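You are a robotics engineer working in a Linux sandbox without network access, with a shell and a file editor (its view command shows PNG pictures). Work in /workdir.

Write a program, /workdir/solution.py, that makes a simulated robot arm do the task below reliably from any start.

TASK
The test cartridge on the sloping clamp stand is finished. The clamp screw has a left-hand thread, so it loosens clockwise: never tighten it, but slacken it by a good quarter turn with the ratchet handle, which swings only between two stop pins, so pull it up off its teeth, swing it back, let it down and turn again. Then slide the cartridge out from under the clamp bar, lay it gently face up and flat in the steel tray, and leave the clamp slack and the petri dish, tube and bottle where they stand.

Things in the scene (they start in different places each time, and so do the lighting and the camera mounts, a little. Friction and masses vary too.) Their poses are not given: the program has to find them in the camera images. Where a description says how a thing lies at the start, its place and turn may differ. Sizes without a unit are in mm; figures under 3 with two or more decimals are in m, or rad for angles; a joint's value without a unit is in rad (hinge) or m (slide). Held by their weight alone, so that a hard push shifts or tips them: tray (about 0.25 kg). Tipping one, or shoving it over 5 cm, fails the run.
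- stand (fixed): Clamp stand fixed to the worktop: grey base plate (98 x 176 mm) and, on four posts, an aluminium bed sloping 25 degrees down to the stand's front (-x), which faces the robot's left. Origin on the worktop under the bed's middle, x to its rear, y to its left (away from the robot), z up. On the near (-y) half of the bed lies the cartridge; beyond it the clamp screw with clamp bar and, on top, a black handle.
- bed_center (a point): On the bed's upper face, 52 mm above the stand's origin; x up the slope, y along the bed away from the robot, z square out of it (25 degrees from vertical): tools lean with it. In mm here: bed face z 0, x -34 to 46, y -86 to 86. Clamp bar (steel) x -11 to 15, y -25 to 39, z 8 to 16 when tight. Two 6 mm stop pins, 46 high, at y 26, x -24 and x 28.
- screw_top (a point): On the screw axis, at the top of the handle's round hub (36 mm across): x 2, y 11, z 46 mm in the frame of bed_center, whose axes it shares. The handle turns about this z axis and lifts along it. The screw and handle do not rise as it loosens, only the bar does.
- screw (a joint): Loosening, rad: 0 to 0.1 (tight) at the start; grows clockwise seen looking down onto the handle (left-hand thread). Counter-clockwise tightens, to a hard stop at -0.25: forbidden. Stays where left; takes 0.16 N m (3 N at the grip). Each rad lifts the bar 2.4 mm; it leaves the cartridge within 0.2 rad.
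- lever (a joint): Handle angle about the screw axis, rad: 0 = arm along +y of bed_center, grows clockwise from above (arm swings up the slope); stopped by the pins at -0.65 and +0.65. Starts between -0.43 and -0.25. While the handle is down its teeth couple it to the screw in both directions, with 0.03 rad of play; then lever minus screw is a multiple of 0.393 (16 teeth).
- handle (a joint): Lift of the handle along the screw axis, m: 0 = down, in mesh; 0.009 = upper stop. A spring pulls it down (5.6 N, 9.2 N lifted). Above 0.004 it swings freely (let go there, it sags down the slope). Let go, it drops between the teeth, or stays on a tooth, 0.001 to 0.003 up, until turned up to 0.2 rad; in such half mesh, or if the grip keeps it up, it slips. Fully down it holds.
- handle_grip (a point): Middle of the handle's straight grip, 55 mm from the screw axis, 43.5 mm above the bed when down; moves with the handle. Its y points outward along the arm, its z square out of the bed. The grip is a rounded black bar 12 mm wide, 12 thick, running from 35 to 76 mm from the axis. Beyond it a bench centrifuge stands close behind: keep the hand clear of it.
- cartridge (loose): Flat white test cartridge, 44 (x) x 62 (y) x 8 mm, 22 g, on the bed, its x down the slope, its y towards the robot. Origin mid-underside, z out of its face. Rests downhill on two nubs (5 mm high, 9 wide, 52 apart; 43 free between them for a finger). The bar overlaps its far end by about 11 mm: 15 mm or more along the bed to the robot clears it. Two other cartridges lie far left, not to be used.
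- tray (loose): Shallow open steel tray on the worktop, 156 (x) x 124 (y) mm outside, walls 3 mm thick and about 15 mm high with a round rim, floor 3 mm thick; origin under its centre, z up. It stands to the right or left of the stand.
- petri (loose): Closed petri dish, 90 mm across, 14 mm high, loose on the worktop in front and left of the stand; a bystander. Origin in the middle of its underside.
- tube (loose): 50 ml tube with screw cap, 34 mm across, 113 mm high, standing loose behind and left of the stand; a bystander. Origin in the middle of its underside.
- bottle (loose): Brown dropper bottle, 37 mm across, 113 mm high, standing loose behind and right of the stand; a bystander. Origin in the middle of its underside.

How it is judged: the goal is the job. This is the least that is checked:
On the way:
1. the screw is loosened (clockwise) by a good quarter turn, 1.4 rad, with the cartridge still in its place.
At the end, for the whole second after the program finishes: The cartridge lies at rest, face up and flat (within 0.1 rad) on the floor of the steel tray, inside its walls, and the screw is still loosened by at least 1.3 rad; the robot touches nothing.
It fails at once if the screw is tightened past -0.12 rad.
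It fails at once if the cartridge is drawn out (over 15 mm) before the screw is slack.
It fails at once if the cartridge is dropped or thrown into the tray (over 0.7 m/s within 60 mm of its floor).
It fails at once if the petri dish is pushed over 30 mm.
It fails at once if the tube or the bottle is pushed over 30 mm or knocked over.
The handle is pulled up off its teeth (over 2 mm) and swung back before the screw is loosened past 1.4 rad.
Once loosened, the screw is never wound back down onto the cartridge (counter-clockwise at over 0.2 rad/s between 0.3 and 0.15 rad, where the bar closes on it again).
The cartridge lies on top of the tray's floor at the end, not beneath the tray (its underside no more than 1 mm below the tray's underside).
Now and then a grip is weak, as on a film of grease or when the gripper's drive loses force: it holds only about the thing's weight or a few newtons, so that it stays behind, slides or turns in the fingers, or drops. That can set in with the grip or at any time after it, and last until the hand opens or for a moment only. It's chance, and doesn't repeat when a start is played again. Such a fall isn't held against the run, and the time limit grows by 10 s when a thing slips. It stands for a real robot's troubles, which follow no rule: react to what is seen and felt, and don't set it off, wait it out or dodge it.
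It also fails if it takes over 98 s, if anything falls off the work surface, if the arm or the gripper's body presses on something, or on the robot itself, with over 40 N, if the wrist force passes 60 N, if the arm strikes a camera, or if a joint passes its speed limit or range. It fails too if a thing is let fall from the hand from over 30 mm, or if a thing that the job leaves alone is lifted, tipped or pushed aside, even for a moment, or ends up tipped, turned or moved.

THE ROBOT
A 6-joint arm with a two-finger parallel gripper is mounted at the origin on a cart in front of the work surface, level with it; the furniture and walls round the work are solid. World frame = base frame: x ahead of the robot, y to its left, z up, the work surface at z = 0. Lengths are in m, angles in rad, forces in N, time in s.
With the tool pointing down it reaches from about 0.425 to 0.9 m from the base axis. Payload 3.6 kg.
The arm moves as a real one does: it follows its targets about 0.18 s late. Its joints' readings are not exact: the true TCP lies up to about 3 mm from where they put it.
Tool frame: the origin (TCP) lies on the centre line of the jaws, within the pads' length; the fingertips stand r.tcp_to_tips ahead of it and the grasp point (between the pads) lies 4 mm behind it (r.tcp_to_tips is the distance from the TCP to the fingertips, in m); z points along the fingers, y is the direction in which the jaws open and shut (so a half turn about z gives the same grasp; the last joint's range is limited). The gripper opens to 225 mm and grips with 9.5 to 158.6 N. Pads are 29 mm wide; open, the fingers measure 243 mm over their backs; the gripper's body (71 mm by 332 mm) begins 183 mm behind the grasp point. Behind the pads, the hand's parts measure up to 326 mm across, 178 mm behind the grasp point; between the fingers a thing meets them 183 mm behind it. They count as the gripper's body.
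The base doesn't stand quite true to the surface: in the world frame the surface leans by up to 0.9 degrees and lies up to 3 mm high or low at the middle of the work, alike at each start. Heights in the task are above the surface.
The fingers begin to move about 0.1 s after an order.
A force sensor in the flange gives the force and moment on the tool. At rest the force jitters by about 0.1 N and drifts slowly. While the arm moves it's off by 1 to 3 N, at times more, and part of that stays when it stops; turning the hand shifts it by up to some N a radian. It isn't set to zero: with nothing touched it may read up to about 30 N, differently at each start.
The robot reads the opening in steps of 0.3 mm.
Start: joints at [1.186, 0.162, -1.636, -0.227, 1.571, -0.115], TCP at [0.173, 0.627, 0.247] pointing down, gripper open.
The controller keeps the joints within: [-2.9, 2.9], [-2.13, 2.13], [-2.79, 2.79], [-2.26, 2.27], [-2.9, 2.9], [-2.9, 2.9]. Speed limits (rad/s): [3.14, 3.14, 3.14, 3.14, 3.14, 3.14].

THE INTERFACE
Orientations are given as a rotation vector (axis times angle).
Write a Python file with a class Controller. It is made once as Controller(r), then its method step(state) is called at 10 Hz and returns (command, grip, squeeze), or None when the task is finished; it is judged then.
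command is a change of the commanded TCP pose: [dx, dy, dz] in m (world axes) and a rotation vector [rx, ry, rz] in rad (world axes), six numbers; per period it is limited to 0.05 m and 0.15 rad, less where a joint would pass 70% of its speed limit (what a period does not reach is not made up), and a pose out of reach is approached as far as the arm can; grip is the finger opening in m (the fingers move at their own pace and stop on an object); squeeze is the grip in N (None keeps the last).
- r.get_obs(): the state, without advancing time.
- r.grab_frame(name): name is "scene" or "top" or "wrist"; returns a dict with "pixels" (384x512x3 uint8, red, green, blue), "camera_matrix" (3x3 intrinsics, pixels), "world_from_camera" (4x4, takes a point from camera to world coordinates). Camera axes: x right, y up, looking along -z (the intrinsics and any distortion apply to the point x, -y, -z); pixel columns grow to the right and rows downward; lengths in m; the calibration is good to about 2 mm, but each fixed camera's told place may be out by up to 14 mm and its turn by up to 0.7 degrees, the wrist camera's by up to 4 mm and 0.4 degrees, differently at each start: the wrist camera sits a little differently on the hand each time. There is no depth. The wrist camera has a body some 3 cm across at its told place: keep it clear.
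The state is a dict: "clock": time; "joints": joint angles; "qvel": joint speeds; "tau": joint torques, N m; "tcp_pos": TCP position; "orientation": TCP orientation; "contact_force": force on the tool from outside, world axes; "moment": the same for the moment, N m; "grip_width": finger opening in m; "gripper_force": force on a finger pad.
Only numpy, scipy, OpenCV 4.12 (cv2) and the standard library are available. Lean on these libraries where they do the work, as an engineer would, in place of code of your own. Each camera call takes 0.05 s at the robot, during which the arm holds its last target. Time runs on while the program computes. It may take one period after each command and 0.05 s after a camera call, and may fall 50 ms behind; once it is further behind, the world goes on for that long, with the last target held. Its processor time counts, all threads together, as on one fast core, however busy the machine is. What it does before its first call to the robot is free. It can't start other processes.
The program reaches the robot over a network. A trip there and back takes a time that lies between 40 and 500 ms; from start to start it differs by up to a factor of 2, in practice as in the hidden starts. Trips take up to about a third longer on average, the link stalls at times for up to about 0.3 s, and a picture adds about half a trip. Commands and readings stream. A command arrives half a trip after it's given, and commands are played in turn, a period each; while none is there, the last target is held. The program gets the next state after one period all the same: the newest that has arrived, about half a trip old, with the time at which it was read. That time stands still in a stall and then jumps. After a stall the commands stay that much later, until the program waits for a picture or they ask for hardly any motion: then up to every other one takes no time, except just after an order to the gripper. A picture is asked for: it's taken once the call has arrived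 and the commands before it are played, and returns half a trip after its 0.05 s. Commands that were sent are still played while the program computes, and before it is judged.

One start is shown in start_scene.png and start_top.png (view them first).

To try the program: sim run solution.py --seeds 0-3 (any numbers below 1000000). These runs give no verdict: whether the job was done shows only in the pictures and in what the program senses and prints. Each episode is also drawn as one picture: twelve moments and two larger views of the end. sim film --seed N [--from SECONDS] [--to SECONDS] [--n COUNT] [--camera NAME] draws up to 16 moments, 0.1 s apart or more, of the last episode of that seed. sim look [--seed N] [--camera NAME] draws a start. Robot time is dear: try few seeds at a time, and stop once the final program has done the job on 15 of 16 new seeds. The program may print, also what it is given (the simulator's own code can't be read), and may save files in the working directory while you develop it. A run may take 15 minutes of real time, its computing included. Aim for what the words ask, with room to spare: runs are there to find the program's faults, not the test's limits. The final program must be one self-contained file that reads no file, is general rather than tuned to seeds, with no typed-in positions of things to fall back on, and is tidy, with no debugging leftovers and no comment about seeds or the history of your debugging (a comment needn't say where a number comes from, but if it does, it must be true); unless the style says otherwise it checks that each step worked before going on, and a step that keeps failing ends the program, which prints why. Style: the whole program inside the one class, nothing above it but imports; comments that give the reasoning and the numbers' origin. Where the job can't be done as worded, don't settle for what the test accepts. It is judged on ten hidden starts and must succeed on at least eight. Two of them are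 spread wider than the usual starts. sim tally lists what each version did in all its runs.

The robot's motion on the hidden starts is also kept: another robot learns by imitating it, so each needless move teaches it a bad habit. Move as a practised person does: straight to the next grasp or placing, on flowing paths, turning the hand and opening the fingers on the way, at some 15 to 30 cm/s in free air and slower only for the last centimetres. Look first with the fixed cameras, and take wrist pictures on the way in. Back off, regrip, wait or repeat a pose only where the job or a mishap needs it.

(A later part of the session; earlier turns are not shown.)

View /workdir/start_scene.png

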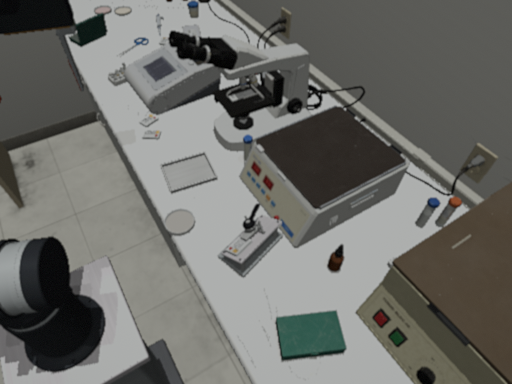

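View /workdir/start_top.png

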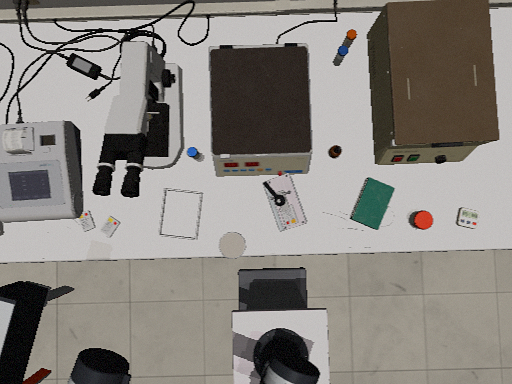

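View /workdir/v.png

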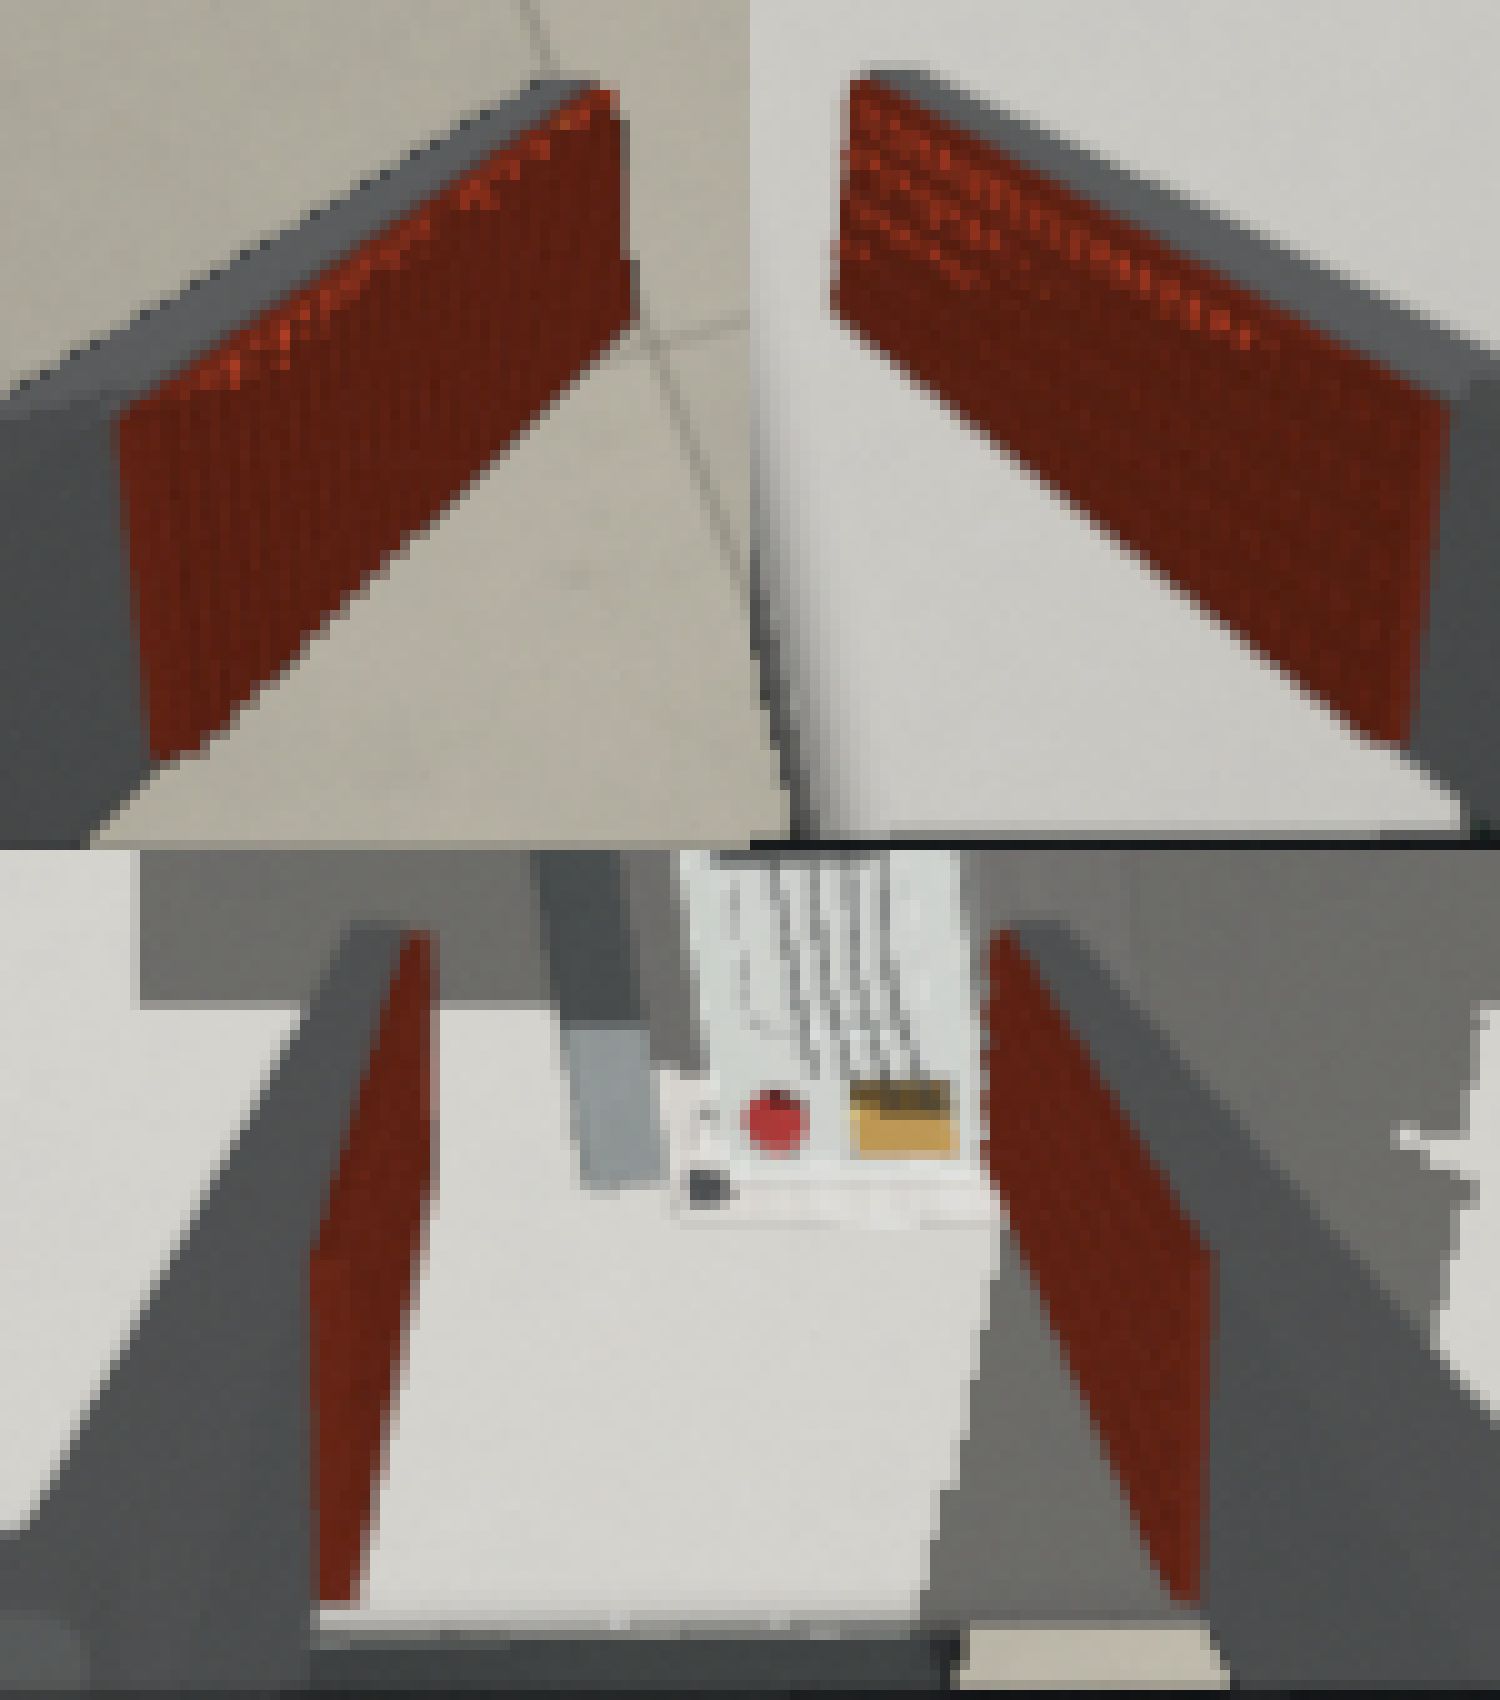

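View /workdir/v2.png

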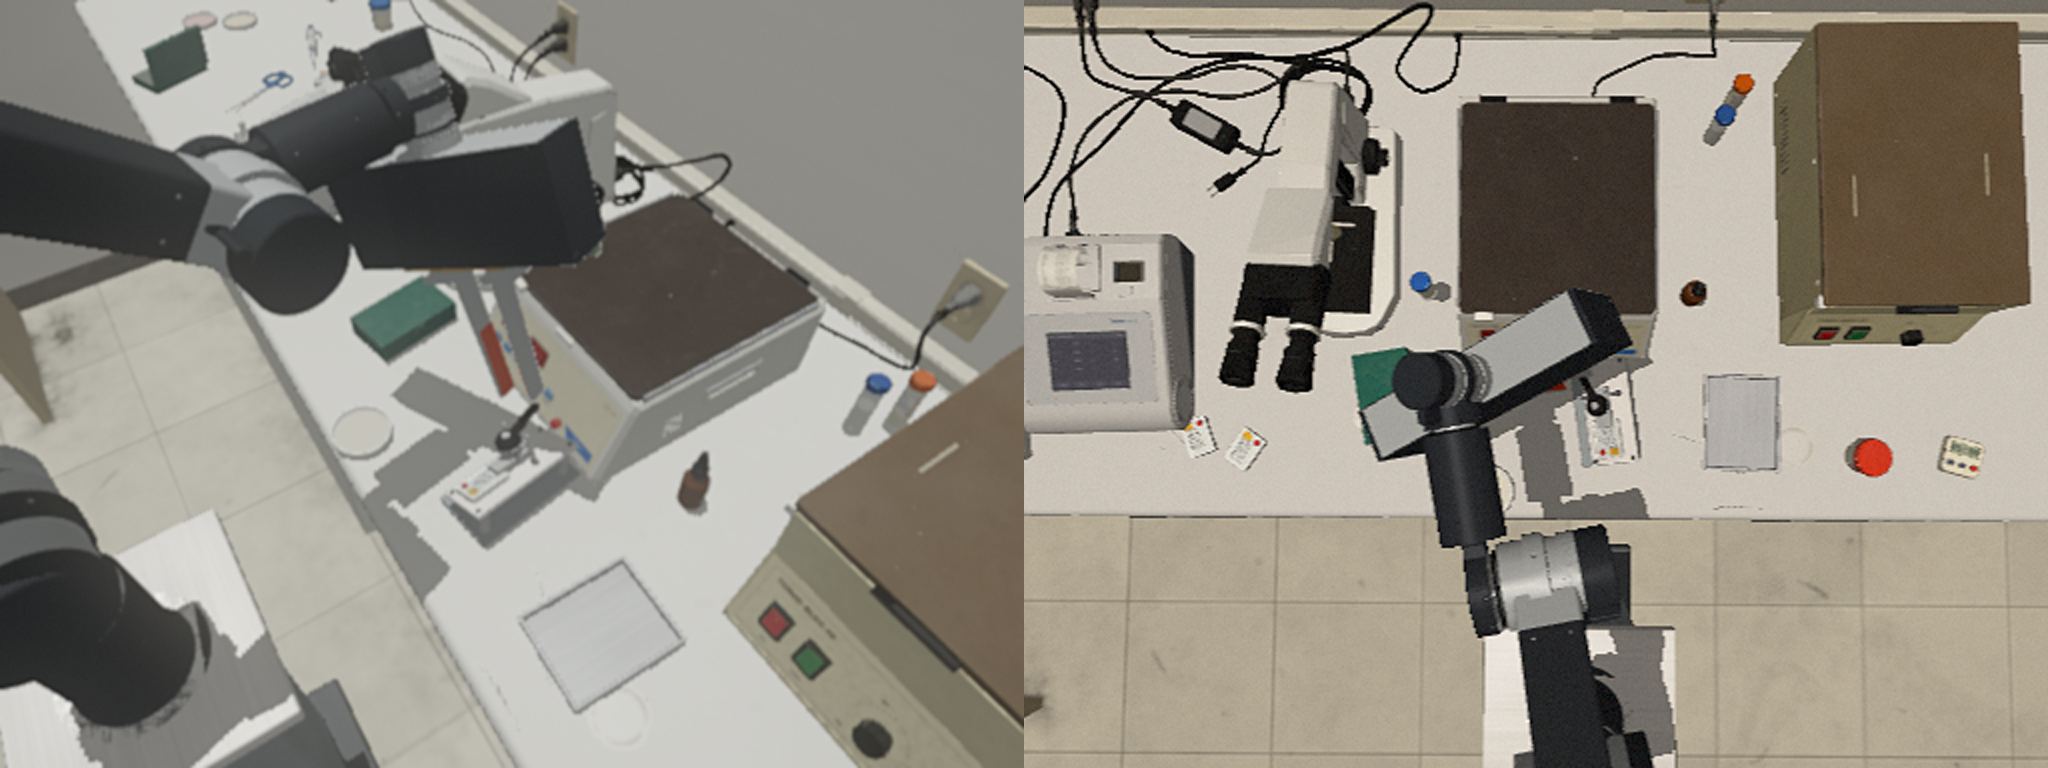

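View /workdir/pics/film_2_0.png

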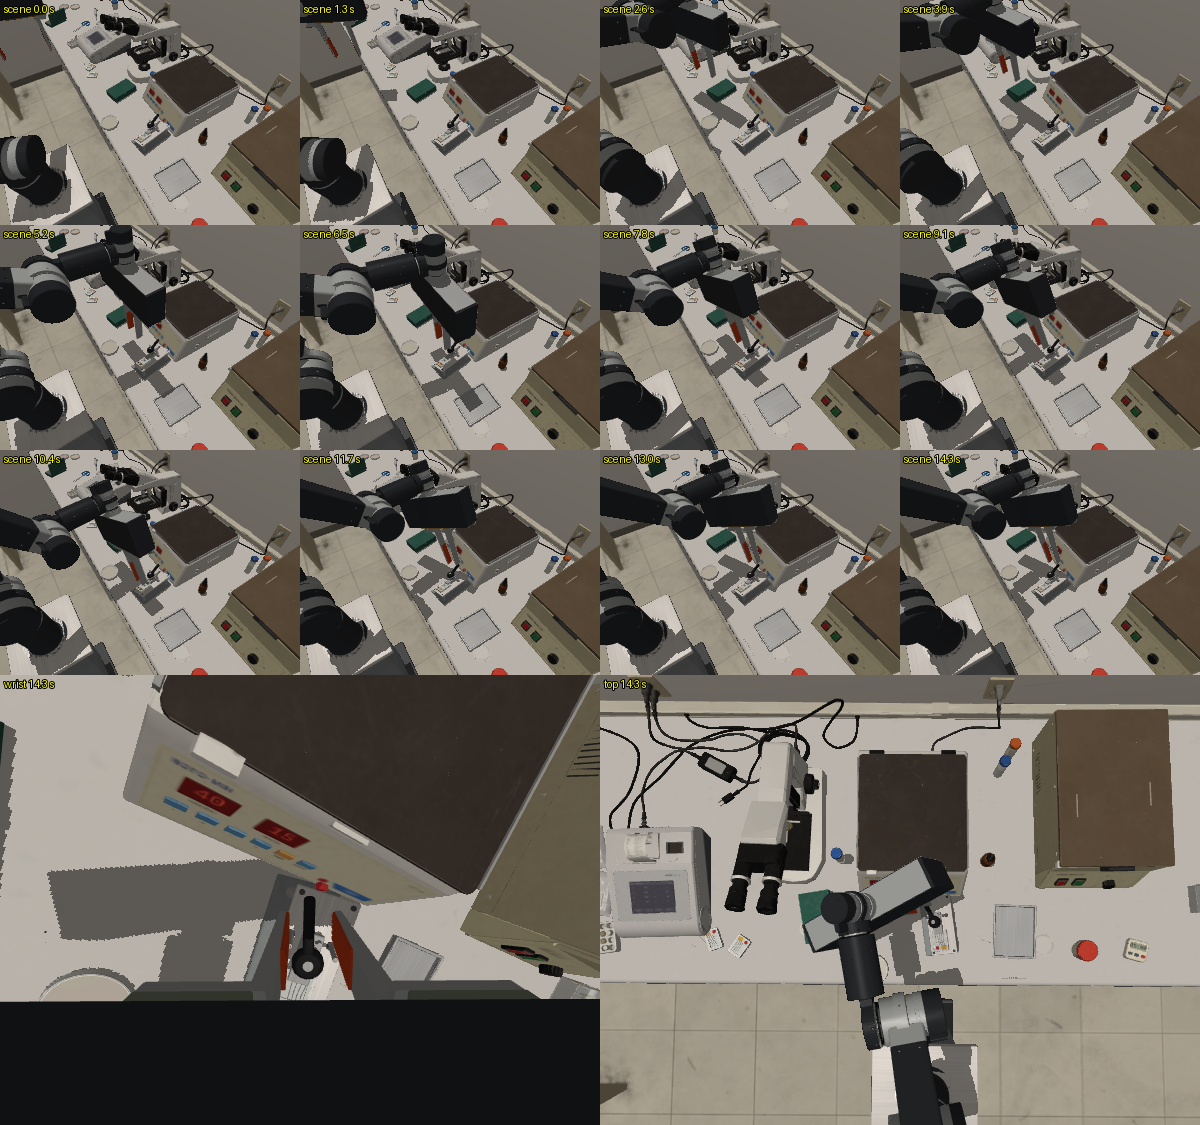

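```bash
cd /workdir; cat > tri.py <<'E'
import cv2,pickle,numpy as np,glob
from scipy.spatial.transform import Rotation as Ro
np.set_printoptions(precision=4,suppress=True,linewidth=200)
log,fr=pickle.load(open('d/p1.pkl','rb'))
F=[f[0] for f in fr]
def ray(fr,u,v):
    K=fr['camera_matrix'];W=fr['world_from_camera'];d=W[:3,:3]@[(u-K[0,2])/K[0,0],-(v-K[1,2])/K[1,1],-1];return W[:3,3],d/np.linalg.norm(d)
def tri(*obs):
    A=0;b=0;rs=[ray(F[i],u,v) for i,u,v in obs]
    for o,d in rs: P=np.eye(3)-np.outer(d,d);A=A+P;b=b+P@o
    x=np.linalg.solve(A,b);return x,[round(float(np.linalg.norm(np.cross(x-o,d))),4) for o,d in rs]
if __name__=='__main__':
  print('cent latch L',tri((1,415,92),(2,81,51),(5,181,67)))
  print('cent latch mid',tri((2,197,54),(3,239,42),(5,295,135)))
  print('cent red knob',tri((2,254,113),(3,248,119),(4,248,88),(5,270,180)))
  print('cent base R',tri((2,318,116),(3,295,129),(4,302,105)))
  print('hub',tri((1,460,226),(2,258,175),(3,258,187),(4,259,167),(5,258,249)))
  print('incub corner top',tri((6,400,248),(7,397,150)))
  print('tube',tri((1,329,25),(7,198,141)))
  o,f=pickle.load(open(glob.glob('d/s0*')[0],'rb')); F+= [f['scene'],f['top']]
  cv2.imwrite('v.png',np.hstack([cv2.resize(f['scene']['pixels'][0:160,120:320,::-1],None,fx=4,fy=4),cv2.resize(f['top']['pixels'][60:220,50:250,::-1],None,fx=4,fy=4)]))
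  for x in fr[:6]:
    o=x[1];T=np.eye(4);T[:3,:3]=Ro.from_rotvec(o['orientation']).as_matrix();T[:3,3]=o['tcp_pos']
    M=np.linalg.inv(T)@x[0]['world_from_camera'];print(M[:3,3],Ro.from_matrix(M[:3,:3]).as_rotvec(),o['joints'],o['clock'],o['tcp_pos']-x[2])
E
python3 tri.py
```

View /workdir/v.png

```text
cent latch L (array([0.6527, 0.1562, 0.1681]), [0.0017, 0.001, 0.0012])
cent latch mid (array([0.653 , 0.0454, 0.1549]), [0.0006, 0.0006, 0.001])
cent red knob (array([ 0.6017, -0.0138,  0.0577]), [0.0003, 0.0008, 0.0001, 0.0007])
cent base R (array([ 0.6022, -0.1124,  0.0198]), [0.0018, 0.0008, 0.0014])
hub (array([ 0.52  , -0.0188,  0.0964]), [0.003, 0.0006, 0.0013, 0.0014, 0.001])
incub corner top (array([ 0.6785, -0.3311,  0.2336]), [0.0021, 0.0021])
tube (array([0.7247, 0.2606, 0.0879]), [0.0025, 0.0025])
[ 0.0827 -0.0094 -0.2858] [2.1156 2.1176 0.2126] [ 1.1857  0.1618 -1.6363 -0.2264  1.5708 -0.1153] 0.2 [-0. -0. -0.]
[ 0.0827 -0.0095 -0.2858] [2.1156 2.1175 0.2127] [ 0.3938 -0.0228 -1.9778 -0.3852  1.5708  0.0936] 3.4833 [0.     0.0004 0.0005]
[ 0.0827 -0.0095 -0.286 ] [2.1158 2.1177 0.2123] [-0.1944 -0.1638 -2.1834 -0.4499  1.5708 -0.1945] 6.2667 [0.0001 0.0003 0.0006]
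[ 0.0827 -0.0094 -0.2858] [2.1157 2.1177 0.2127] [ 0.169  -0.0262 -2.2892 -0.6705  1.1348  0.0537] 8.5667 [0.0001 0.0002 0.0005]
[ 0.0827 -0.0094 -0.2858] [2.1156 2.1177 0.2126] [ 0.1267  0.0146 -2.4571 -0.899   1.1341  0.007 ] 10.35 [0.0002 0.0002 0.0006]
[ 0.0827 -0.0094 -0.2858] [2.1155 2.1176 0.2127] [ 0.1836  0.1709 -2.1261 -0.6977  1.1341 -0.2803] 12.325 [ 0.0002 -0.0002  0.0007]
```

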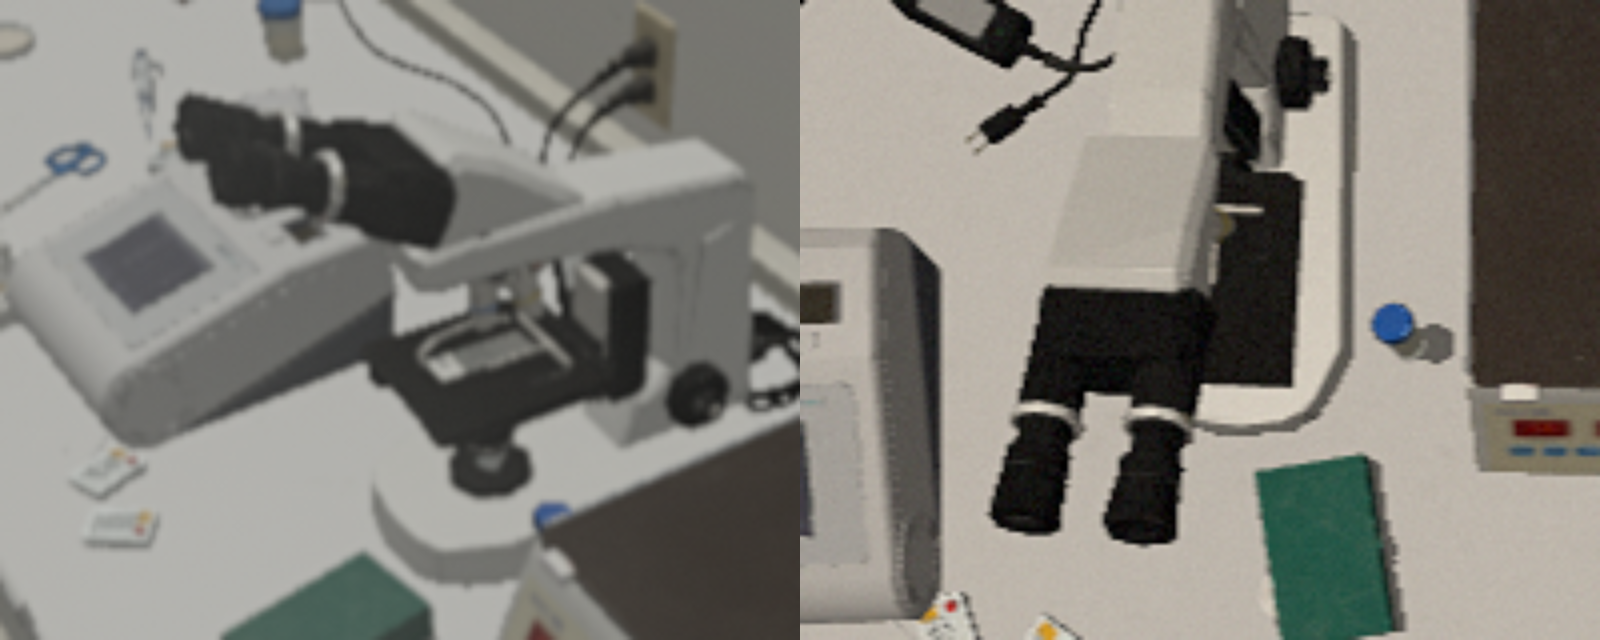

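```bash
cd /workdir; python3 -c "
from tri import *
o,f=pickle.load(open(glob.glob('d/s0*')[0],'rb')); F+= [f['scene'],f['top']]
print(tri((8,120+215/4,180/4),(9,50+342/4,60+530/4)),tri((8,120+183/4,125/4),(9,50+226/4,60+520/4)))
print('ring',tri((8,120+332/4,155/4),(9,50+360/4,60+412/4)))
print('incub',tri((8,399,248),(9,397,150)))
"
```

```text
(array([0.5466, 0.3746, 0.4032]), [0.0065, 0.0065]) (array([0.5541, 0.4431, 0.4098]), [0.005, 0.005])
ring (array([0.6229, 0.3639, 0.4003]), [0.003, 0.003])
incub (array([ 0.6778, -0.3304,  0.2334]), [0.0011, 0.0011])
```

```bash
cd /workdir; cat > fk.py <<'E'
import pickle,numpy as np
from scipy.spatial.transform import Rotation as Ro
np.set_printoptions(precision=4,suppress=True,linewidth=200)
log,fr=pickle.load(open('d/p1.pkl','rb'))
Q=np.array([l[0]['joints'] for l in log]);P=np.array([l[0]['tcp_pos'] for l in log]);R=Ro.from_rotvec([l[0]['orientation'] for l in log])
print(Q[::10]); print(Q[::10,1]-Q[::10,2]+Q[::10,3])
from scipy.optimize import least_squares
import itertools
for s2,s3,s4 in [(1,-1,1)]:
  def f(x):
    d1,a2,a3,d4,d5,d6,a1=x
    t2=Q[:,1];t3=t2-Q[:,2];t4=t3+Q[:,3]
    r=a1+a2*np.sin(t2)+a3*np.sin(t3)+d5*np.sin(t4);z=d1+a2*np.cos(t2)+a3*np.cos(t3)+d5*np.cos(t4)
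    c,s=np.cos(Q[:,0]),np.sin(Q[:,0])
    return (np.c_[r*c-d4*s,r*s+d4*c,z]+d6*R.as_matrix()[:,:,2]-P).ravel()
  o=least_squares(f,[.2,.4,.4,.1,.1,.3,0]);print(o.x,np.abs(o.fun).max())
E
python3 fk.py
for s in $(seq 14 61); do sim look --seed $s --camera top >/dev/null; mv pics/look_$s.png d/top_$s.png; done
python3 -c "
import cv2,numpy as np
t=[cv2.imread('d/top_%d.png'%i)[130:270,100:420] for i in range(14,62)]
cv2.imwrite('v.png',np.vstack([np.hstack(t[i*6:i*6+6]) for i in range(8)]))
"
```

View /workdir/v.png

```text
[[ 1.1857  0.1618 -1.6363 -0.2264  1.5708 -0.1154]
 [ 1.0641  0.1268 -1.7025 -0.2584  1.5708 -0.0528]
 [ 0.6101  0.0227 -1.8958 -0.3483  1.5708  0.058 ]
 [ 0.3941 -0.0228 -1.9777 -0.3851  1.5708  0.0935]
 [ 0.2517 -0.0967 -2.0669 -0.4005  1.5708  0.0323]
 [-0.1484 -0.1701 -2.1808 -0.4425  1.5708 -0.1694]
 [-0.1815 -0.161  -2.1903 -0.4642  1.5519 -0.1895]
 [ 0.1245 -0.0522 -2.2817 -0.6536  1.1913  0.0194]
 [ 0.1685 -0.0241 -2.3071 -0.6927  1.1349  0.0537]
 [ 0.1268  0.0145 -2.4568 -0.8985  1.1341  0.0074]
 [ 0.1615  0.1069 -2.2624 -0.7795  1.1341 -0.1628]]
[1.5717 1.5708 1.5702 1.5698 1.5697 1.5681 1.565  1.5759 1.5903 1.5728 1.5899]
[ 0.2799  0.4294  0.3445  0.0748  0.2409  0.3798 -0.    ] 1.693213347309097e-10
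```

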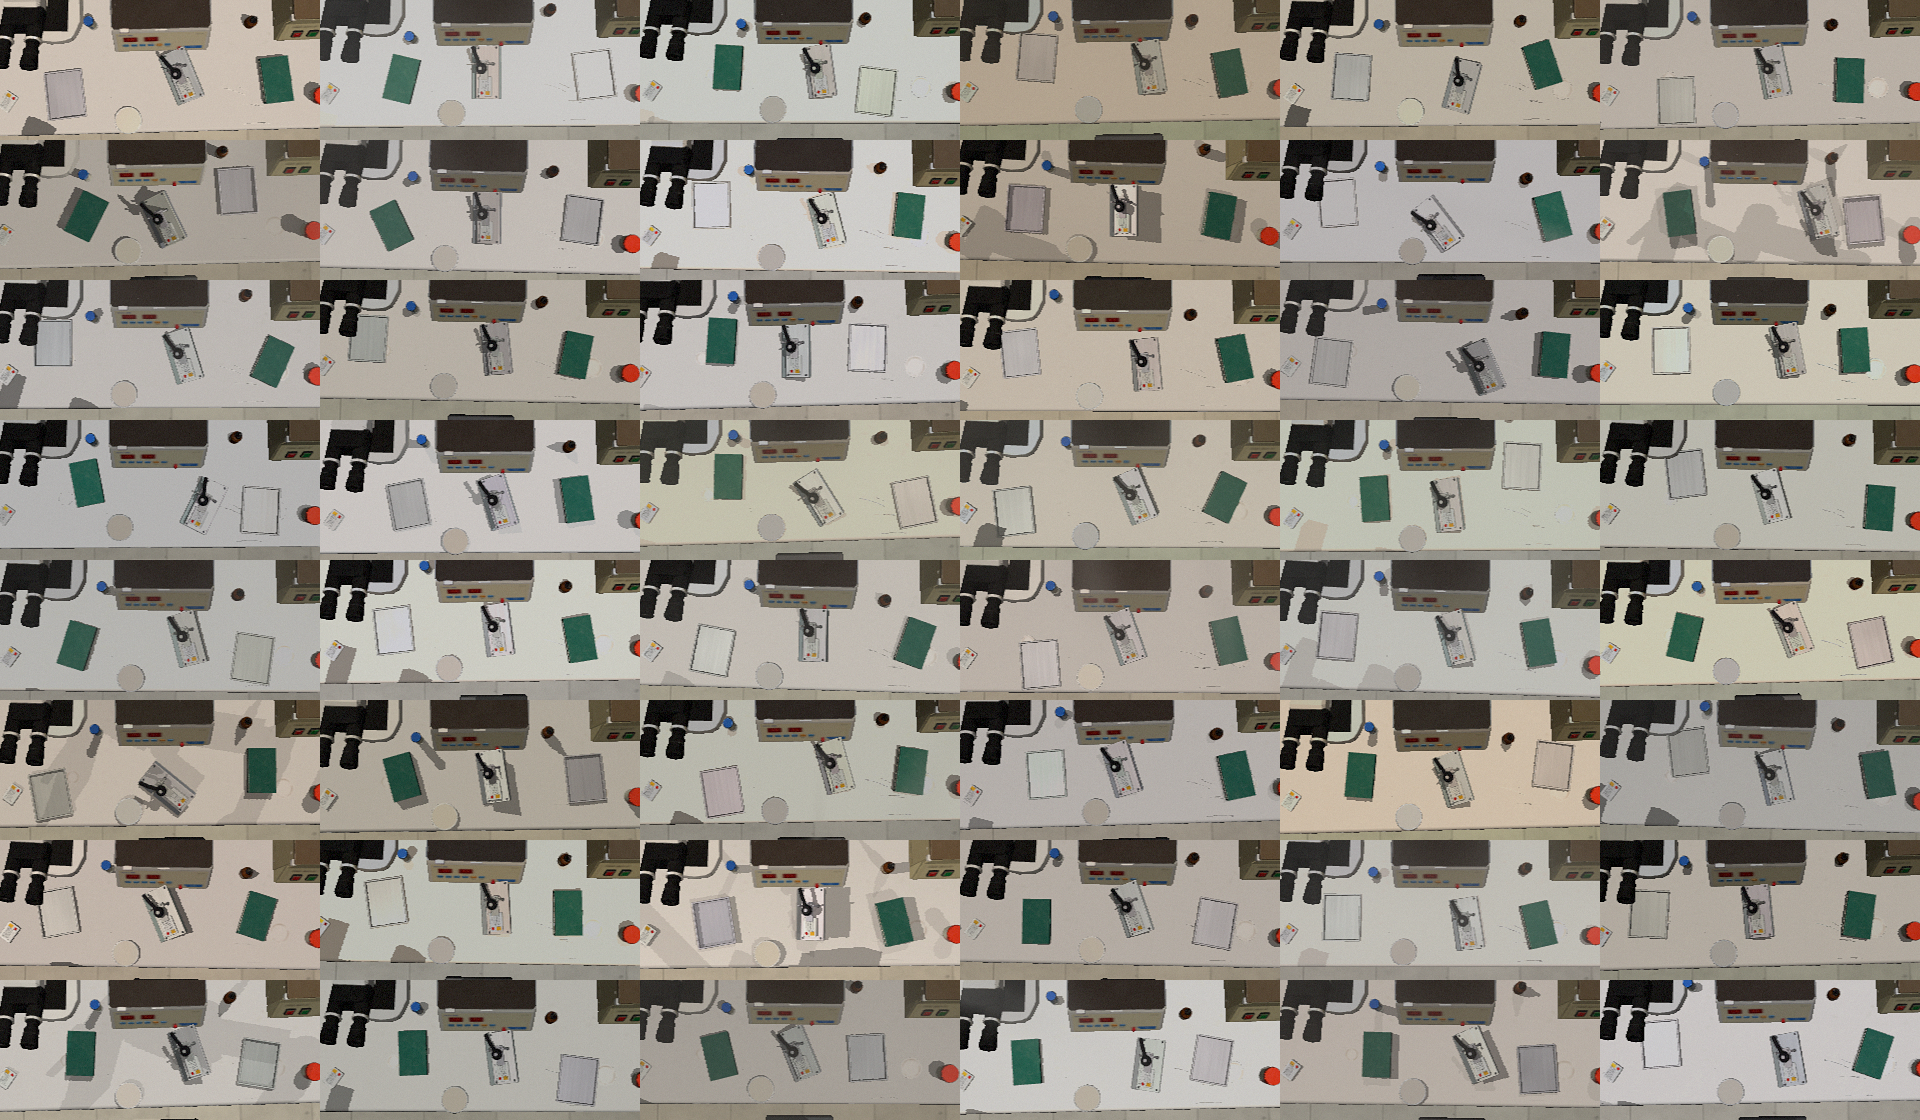

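```bash
cd /workdir; cat > cal.py <<'E'
import cv2,pickle,numpy as np
from scipy.spatial.transform import Rotation as Ro
from scipy.optimize import least_squares
from scipy.ndimage import map_coordinates
np.set_printoptions(precision=3,suppress=True,linewidth=200)
log,fr=pickle.load(open('d/p1.pkl','rb'))
def T(p,r): M=np.eye(4);M[:3,:3]=Ro.from_rotvec(r).as_matrix();M[:3,3]=p;return M
def proj(K,C,P):
    q=(P-C[:3,3])@C[:3,:3]; return np.c_[K[0,2]-K[0,0]*q[:,0]/q[:,2],K[1,2]+K[1,1]*q[:,1]/q[:,2]]
def edges(img,uv,n,R):
    s=np.arange(-R-1,R+1.01,.25); pts=uv[:,None]+s[None,:,None]*n[:,None]
    v=map_coordinates(img,[pts[...,1],pts[...,0]],order=1,mode='nearest')
    g=v[:,:-6]-v[:,6:]; s=s[3:-3]
    k=g.argmax(1); gm=g.max(1); w=np.clip(g-.5*gm[:,None],0,None)*(np.abs(s[None]-s[k][:,None])<=1.5)
    return uv+n*((w*s).sum(1)/(w.sum(1)+1e-9))[:,None],gm
o=fr[0][1]; M0=np.linalg.inv(T(o['tcp_pos'],o['orientation']))@fr[0][0]['world_from_camera']; K=fr[0][0]['camera_matrix']
def pads(x,w):
    hw,t,L,tip=x; P=[];D=[];I=[];u=np.linspace(.12,.88,12)[:,None]
    for s in(-1,1):
        a=np.array([[hw,s*(w/2+t),tip],[hw,s*(w/2+t),tip-L],[-hw,s*(w/2+t),tip-L],[-hw,s*w/2,tip-L],[-hw,s*w/2,tip],[hw,s*w/2,tip]])*1e-3
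        for k,(i,j) in enumerate([(0,1),(1,2),(3,4),(4,5)]):
            P.append(a[i]+u*(a[j]-a[i]));D.append(np.tile(a[j]-a[i],(12,1))*s);I+=[k]*12
    return np.vstack(P),np.vstack(D),np.array(I)
if __name__=='__main__':
  x=np.r_[np.zeros(6),14.5,3,80]
  for R in (6,4,2,2,2):
    obs=[]
    for f in fr[:6]:
        im=f[0]['pixels'].astype(float); red=im[...,0]-(im[...,1]+im[...,2])/2;w=f[1]['grip_width']*1e3
        C=T(x[:3]*1e-3,[0,0,0])@M0@T([0,0,0],x[3:6]*1e-3)
        P,D,I=pads([*x[6:],8],w);uv=proj(K,C,P);d=proj(K,C,P+1e-3*D)-uv;n=np.c_[d[:,1],-d[:,0]];n/=np.linalg.norm(n,axis=1)[:,None]
        e,g=edges(red,uv,n,R);obs.append((w,e,n,g>15))
    def res(x):
        C=T(x[:3]*1e-3,[0,0,0])@M0@T([0,0,0],x[3:6]*1e-3)
        return np.concatenate([((proj(K,C,pads([*x[6:],8],w)[0])-e)*n).sum(1)*ok for w,e,n,ok in obs]+[x[:3]/4*.3,x[3:6]/5*.3])
    r=least_squares(res,x,loss='soft_l1',f_scale=.3);x=r.x;print(x,np.std(r.fun),[o[3].sum() for o in obs])
  print(r.fun[:-6].reshape(6,8,12).mean(2))
  np.save('d/padx.npy',x)
  # rectified views
  C=T(x[:3]*1e-3,[0,0,0])@M0@T([0,0,0],x[3:6]*1e-3)
  B=(Ro.from_euler('z',.11-np.pi/2)*Ro.from_euler('y',-25,degrees=True)).as_matrix();O=np.array([.52,-.0188,.0964])-B@[.002,.011,.046]
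  out=[]
  for i in (2,3,4):
    Ci=fr[i][0]['world_from_camera']@np.linalg.inv(M0)@C
    gx,gy=np.meshgrid(np.arange(-50,60,.2),np.arange(100,-100,-.2));P=np.c_[gx.ravel(),gy.ravel(),gx.ravel()*0+(8 if i==4 else 0)]*1e-3@B.T+O
    uv=proj(K,Ci,P).astype('f4').reshape(*gx.shape,2);out.append(cv2.remap(fr[i][0]['pixels'][...,::-1],uv,None,cv2.INTER_CUBIC))
  cv2.imwrite('v.png',np.hstack(out))
E
python3 cal.py
```

View /workdir/v.png

```text
[-0.132 -1.52   3.528  4.484 -3.924 -2.656 12.845  3.02  94.714] 1.205906757808367 [np.int64(77), np.int64(87), np.int64(96), np.int64(96), np.int64(96), np.int64(96)]
[ 0.436 -1.748  3.805  1.598 -4.734 -2.913 12.877  2.811 99.88 ] 0.17266793489317617 [np.int64(96), np.int64(96), np.int64(96), np.int64(96), np.int64(96), np.int64(96)]
[  0.354  -1.65    3.78    1.882  -4.389  -3.255  12.92    2.768 100.182] 0.1686740199404944 [np.int64(96), np.int64(96), np.int64(96), np.int64(96), np.int64(96), np.int64(96)]
[  0.373  -1.653   3.782   1.816  -4.402  -3.273  12.923   2.769 100.183] 0.16855269682915533 [np.int64(96), np.int64(96), np.int64(96), np.int64(96), np.int64(96), np.int64(96)]
[  0.374  -1.653   3.782   1.812  -4.402  -3.274  12.923   2.769 100.184] 0.16870660988393926 [np.int64(96), np.int64(96), np.int64(96), np.int64(96), np.int64(96), np.int64(96)]
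[[-0.115 -0.122 -0.155  0.038  0.008  0.064 -0.283 -0.081]
 [-0.082 -0.022 -0.135 -0.129  0.025  0.001  0.164  0.002]
 [ 0.037  0.064  0.026  0.035  0.088  0.097  0.123  0.125]
 [ 0.025  0.067 -0.138 -0.109  0.086  0.097  0.223  0.072]
 [-0.046 -0.083  0.169  0.383  0.013 -0.052  0.226  0.048]
 [-0.044 -0.079  0.075  0.111  0.01  -0.049  0.221  0.106]]
```

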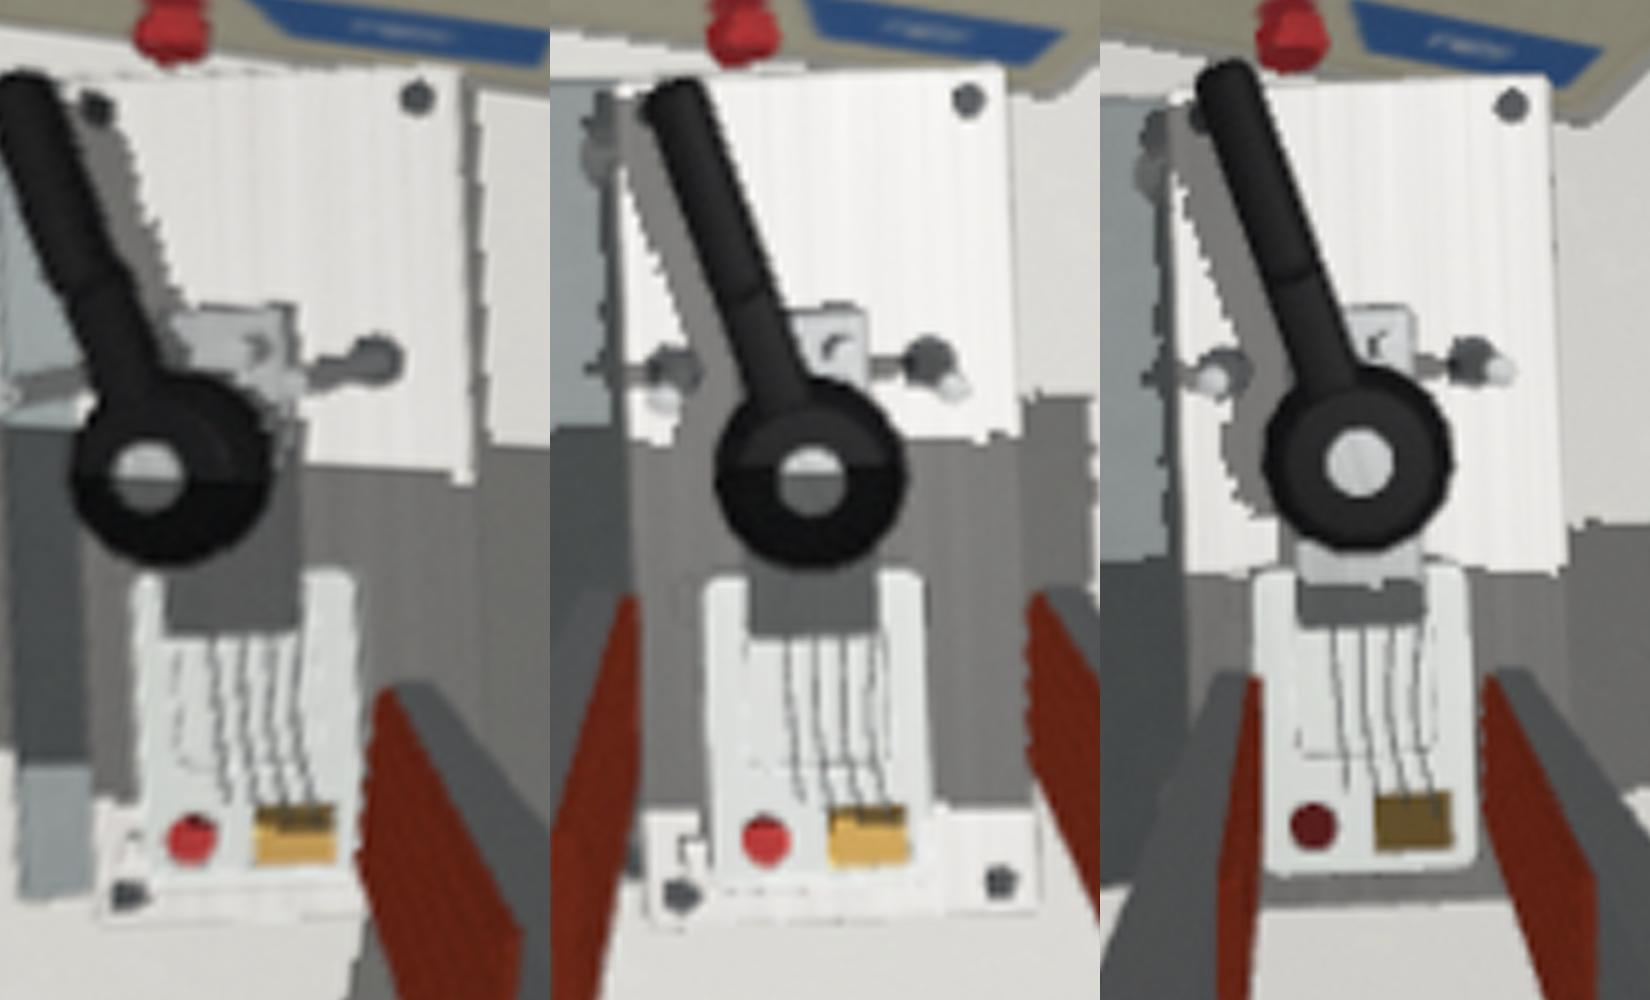

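```bash
cd /workdir; cat > cal2.py <<'E'
from cal import *
px=np.load('d/padx.npy'); C=T(px[:3]*1e-3,[0,0,0])@M0@T([0,0,0],px[3:6]*1e-3)
names='x y z yaw tx ty lever discr discz hubr hubz rx ry rr ox oy ow oh b0x b1x by br gw cx cy cw'.split()
x0=np.array([517,0,45,.11,0,0,-.33,6.5,47,18,42,-9,-67,4.5,11,-67,8,6,-26,38,78,3.3,6,2,-45,22])
def model(x):
    d=dict(zip(names,x));P=[];D=[];I=[]
    def circ(c,r,k,n=16,sg=1,a0=0,a1=2*np.pi):
        a=np.linspace(a0,a1,n,endpoint=False);P.append(np.array(c)+r*np.c_[np.cos(a),np.sin(a),0*a]);D.append(sg*np.c_[np.cos(a),np.sin(a),0*a]);I.extend([k]*n)
    def line(a,b,nn,k,n=8):
        u=np.linspace(.15,.85,n)[:,None];P.append(np.array(a)+u*(np.array(b)-a));D.append(np.tile(nn,(n,1)));I.extend([k]*n)
    circ([2,11,d['discz']],d['discr'],0)
    circ([2,11,d['hubz']],d['hubr'],1,24,-1,2.5,7.5)
    circ([d['rx'],d['ry'],8],d['rr'],2)
    for s in(-1,1):
        line([d['ox']+s*d['ow'],d['oy']-d['oh'],8],[d['ox']+s*d['ow'],d['oy']+d['oh'],8],[s,0,0],3)
        line([d['ox']-d['ow'],d['oy']+s*d['oh'],8],[d['ox']+d['ow'],d['oy']+s*d['oh'],8],[0,s,0],3)
        e=np.array([np.sin(d['lever']),np.cos(d['lever']),0]);t=np.array([e[1],-e[0],0]);c=np.array([2,11,43.5])+s*d['gw']*t
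        line(c+35*e,c+72*e,-s*t,4,12)
        line([d['cx']+s*d['cw'],-70,8],[d['cx']+s*d['cw'],-20,8],[s,0,0],6)
        line([6+s*40,-80,0],[6+s*40,80,0],[s,0,0],7,20)
    line([d['cx']-20,d['cy']-31,8],[d['cx']+20,d['cy']-31,8],[0,-1,0],6)
    line([-30,86,0],[40,86,0],[0,1,0],7);line([-30,-86,0],[40,-86,0],[0,-1,0],7)
    for bx,by in((d['b0x'],-1),(d['b1x'],-1),(d['b1x'],1)): circ([bx,by*d['by'],.5],d['br'],5,12,-1)
    B=(Ro.from_rotvec([d['tx'],d['ty'],0])*Ro.from_euler('z',d['yaw']-np.pi/2)*Ro.from_euler('y',-25,degrees=True)).as_matrix()
    return (np.vstack(P)@B.T+x[:3])*1e-3,np.vstack(D)@B.T*1e-3,np.array(I)
B=(Ro.from_euler('z',.11-np.pi/2)*Ro.from_euler('y',-25,degrees=True)).as_matrix();x0[:3]=np.array([520,-18.8,92.4])-B@[2,11,46]+[0,-2,0];x0[3]=.125
x=x0.copy();V=(1,2,3,4,5)
for R in(4,3,2,2,1.5,1.5):
    obs=[]
    for i in V:
        Ci=fr[i][0]['world_from_camera']@np.linalg.inv(M0)@C;im=fr[i][0]['pixels'].astype(float)
        g=im.mean(2);ch=(im[...,0]-im[...,2])
        P,D,I=model(x);uv=proj(K,Ci,P);n=proj(K,Ci,P+D*.1)-uv;n/=np.linalg.norm(n,axis=1)[:,None]
        e,s=edges(g,uv,n,R);e2,s2=edges(ch,uv,n,R);m=(I==2)|(I==3);e[m]=e2[m];s[m]=s2[m]
        ok=(s>15)&(uv[:,1]<260)
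        if i in(1,2): ok&=(I!=1)&(I!=7)&(I!=6)
        if i==5: ok&=np.isin(I,(0,1,4))
        if i==4: ok&=~((I==5)&(uv[:,1]>200))&~((I==7)&(uv[:,1]>200))
        obs.append((Ci,e,n,ok))
    def res(x):
        P=model(x)[0];return np.concatenate([((proj(K,Ci,P)-e)*n).sum(1)*ok for Ci,e,n,ok in obs]+[x[4:6]/.02*.3,(x[7:]-x0[7:])*.05])
    r=least_squares(res,x,loss='cauchy',f_scale=.3,x_scale='jac');x=r.x
print(dict(zip(names,x.round(3).tolist())))
f=r.fun[:len(I)*len(V)].reshape(len(V),-1)
for k in range(8): print(k,[(int(o[3][I==k].sum()),round(float(np.abs(ff[I==k]).sum()/max(1,o[3][I==k].sum())),2)) for o,ff in zip(obs,f)])
out=[]
for i,o in zip(V[1:4],obs[1:4]):
    im=cv2.resize(fr[i][0]['pixels'][80:260,200:320,::-1],None,fx=5,fy=5,interpolation=cv2.INTER_CUBIC)
    for p in proj(K,o[0],model(x)[0]): cv2.circle(im,tuple(((p-[200,80]+.5)*5).astype(int).tolist()),1,(0,255,0),-1)
    out.append(im)
cv2.imwrite('v.png',np.hstack(out))
E
python3 cal2.py
```

View /workdir/v.png

```text
{'x': 511.283, 'y': -37.539, 'z': 53.188, 'yaw': 0.143, 'tx': -0.014, 'ty': 0.025, 'lever': -0.304, 'discr': 5.886, 'discz': 47.225, 'hubr': 17.55, 'hubz': 37.978, 'rx': -9.878, 'ry': -65.343, 'rr': 4.44, 'ox': 10.032, 'oy': -64.921, 'ow': 7.702, 'oh': 5.63, 'b0x': -27.102, 'b1x': 36.961, 'by': 78.211, 'br': 3.377, 'gw': 5.89, 'cx': 1.731, 'cy': -43.65, 'cw': 21.428}
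0 [(16, 1.31), (16, 0.1), (16, 0.1), (16, 0.31), (16, 0.58)]
1 [(0, 0.0), (0, 0.0), (24, 0.09), (24, 0.35), (22, 0.4)]
2 [(0, 0.0), (16, 0.41), (16, 0.27), (16, 0.11), (0, 0.0)]
3 [(0, 0.0), (32, 0.17), (32, 0.37), (32, 0.14), (0, 0.0)]
4 [(24, 0.27), (24, 0.66), (24, 0.14), (24, 0.15), (24, 1.07)]
5 [(12, 1.43), (24, 0.21), (36, 0.16), (12, 0.1), (0, 0.0)]
6 [(0, 0.0), (0, 0.0), (15, 0.11), (24, 0.23), (0, 0.0)]
7 [(0, 0.0), (0, 0.0), (46, 0.82), (36, 0.85), (0, 0.0)]
```

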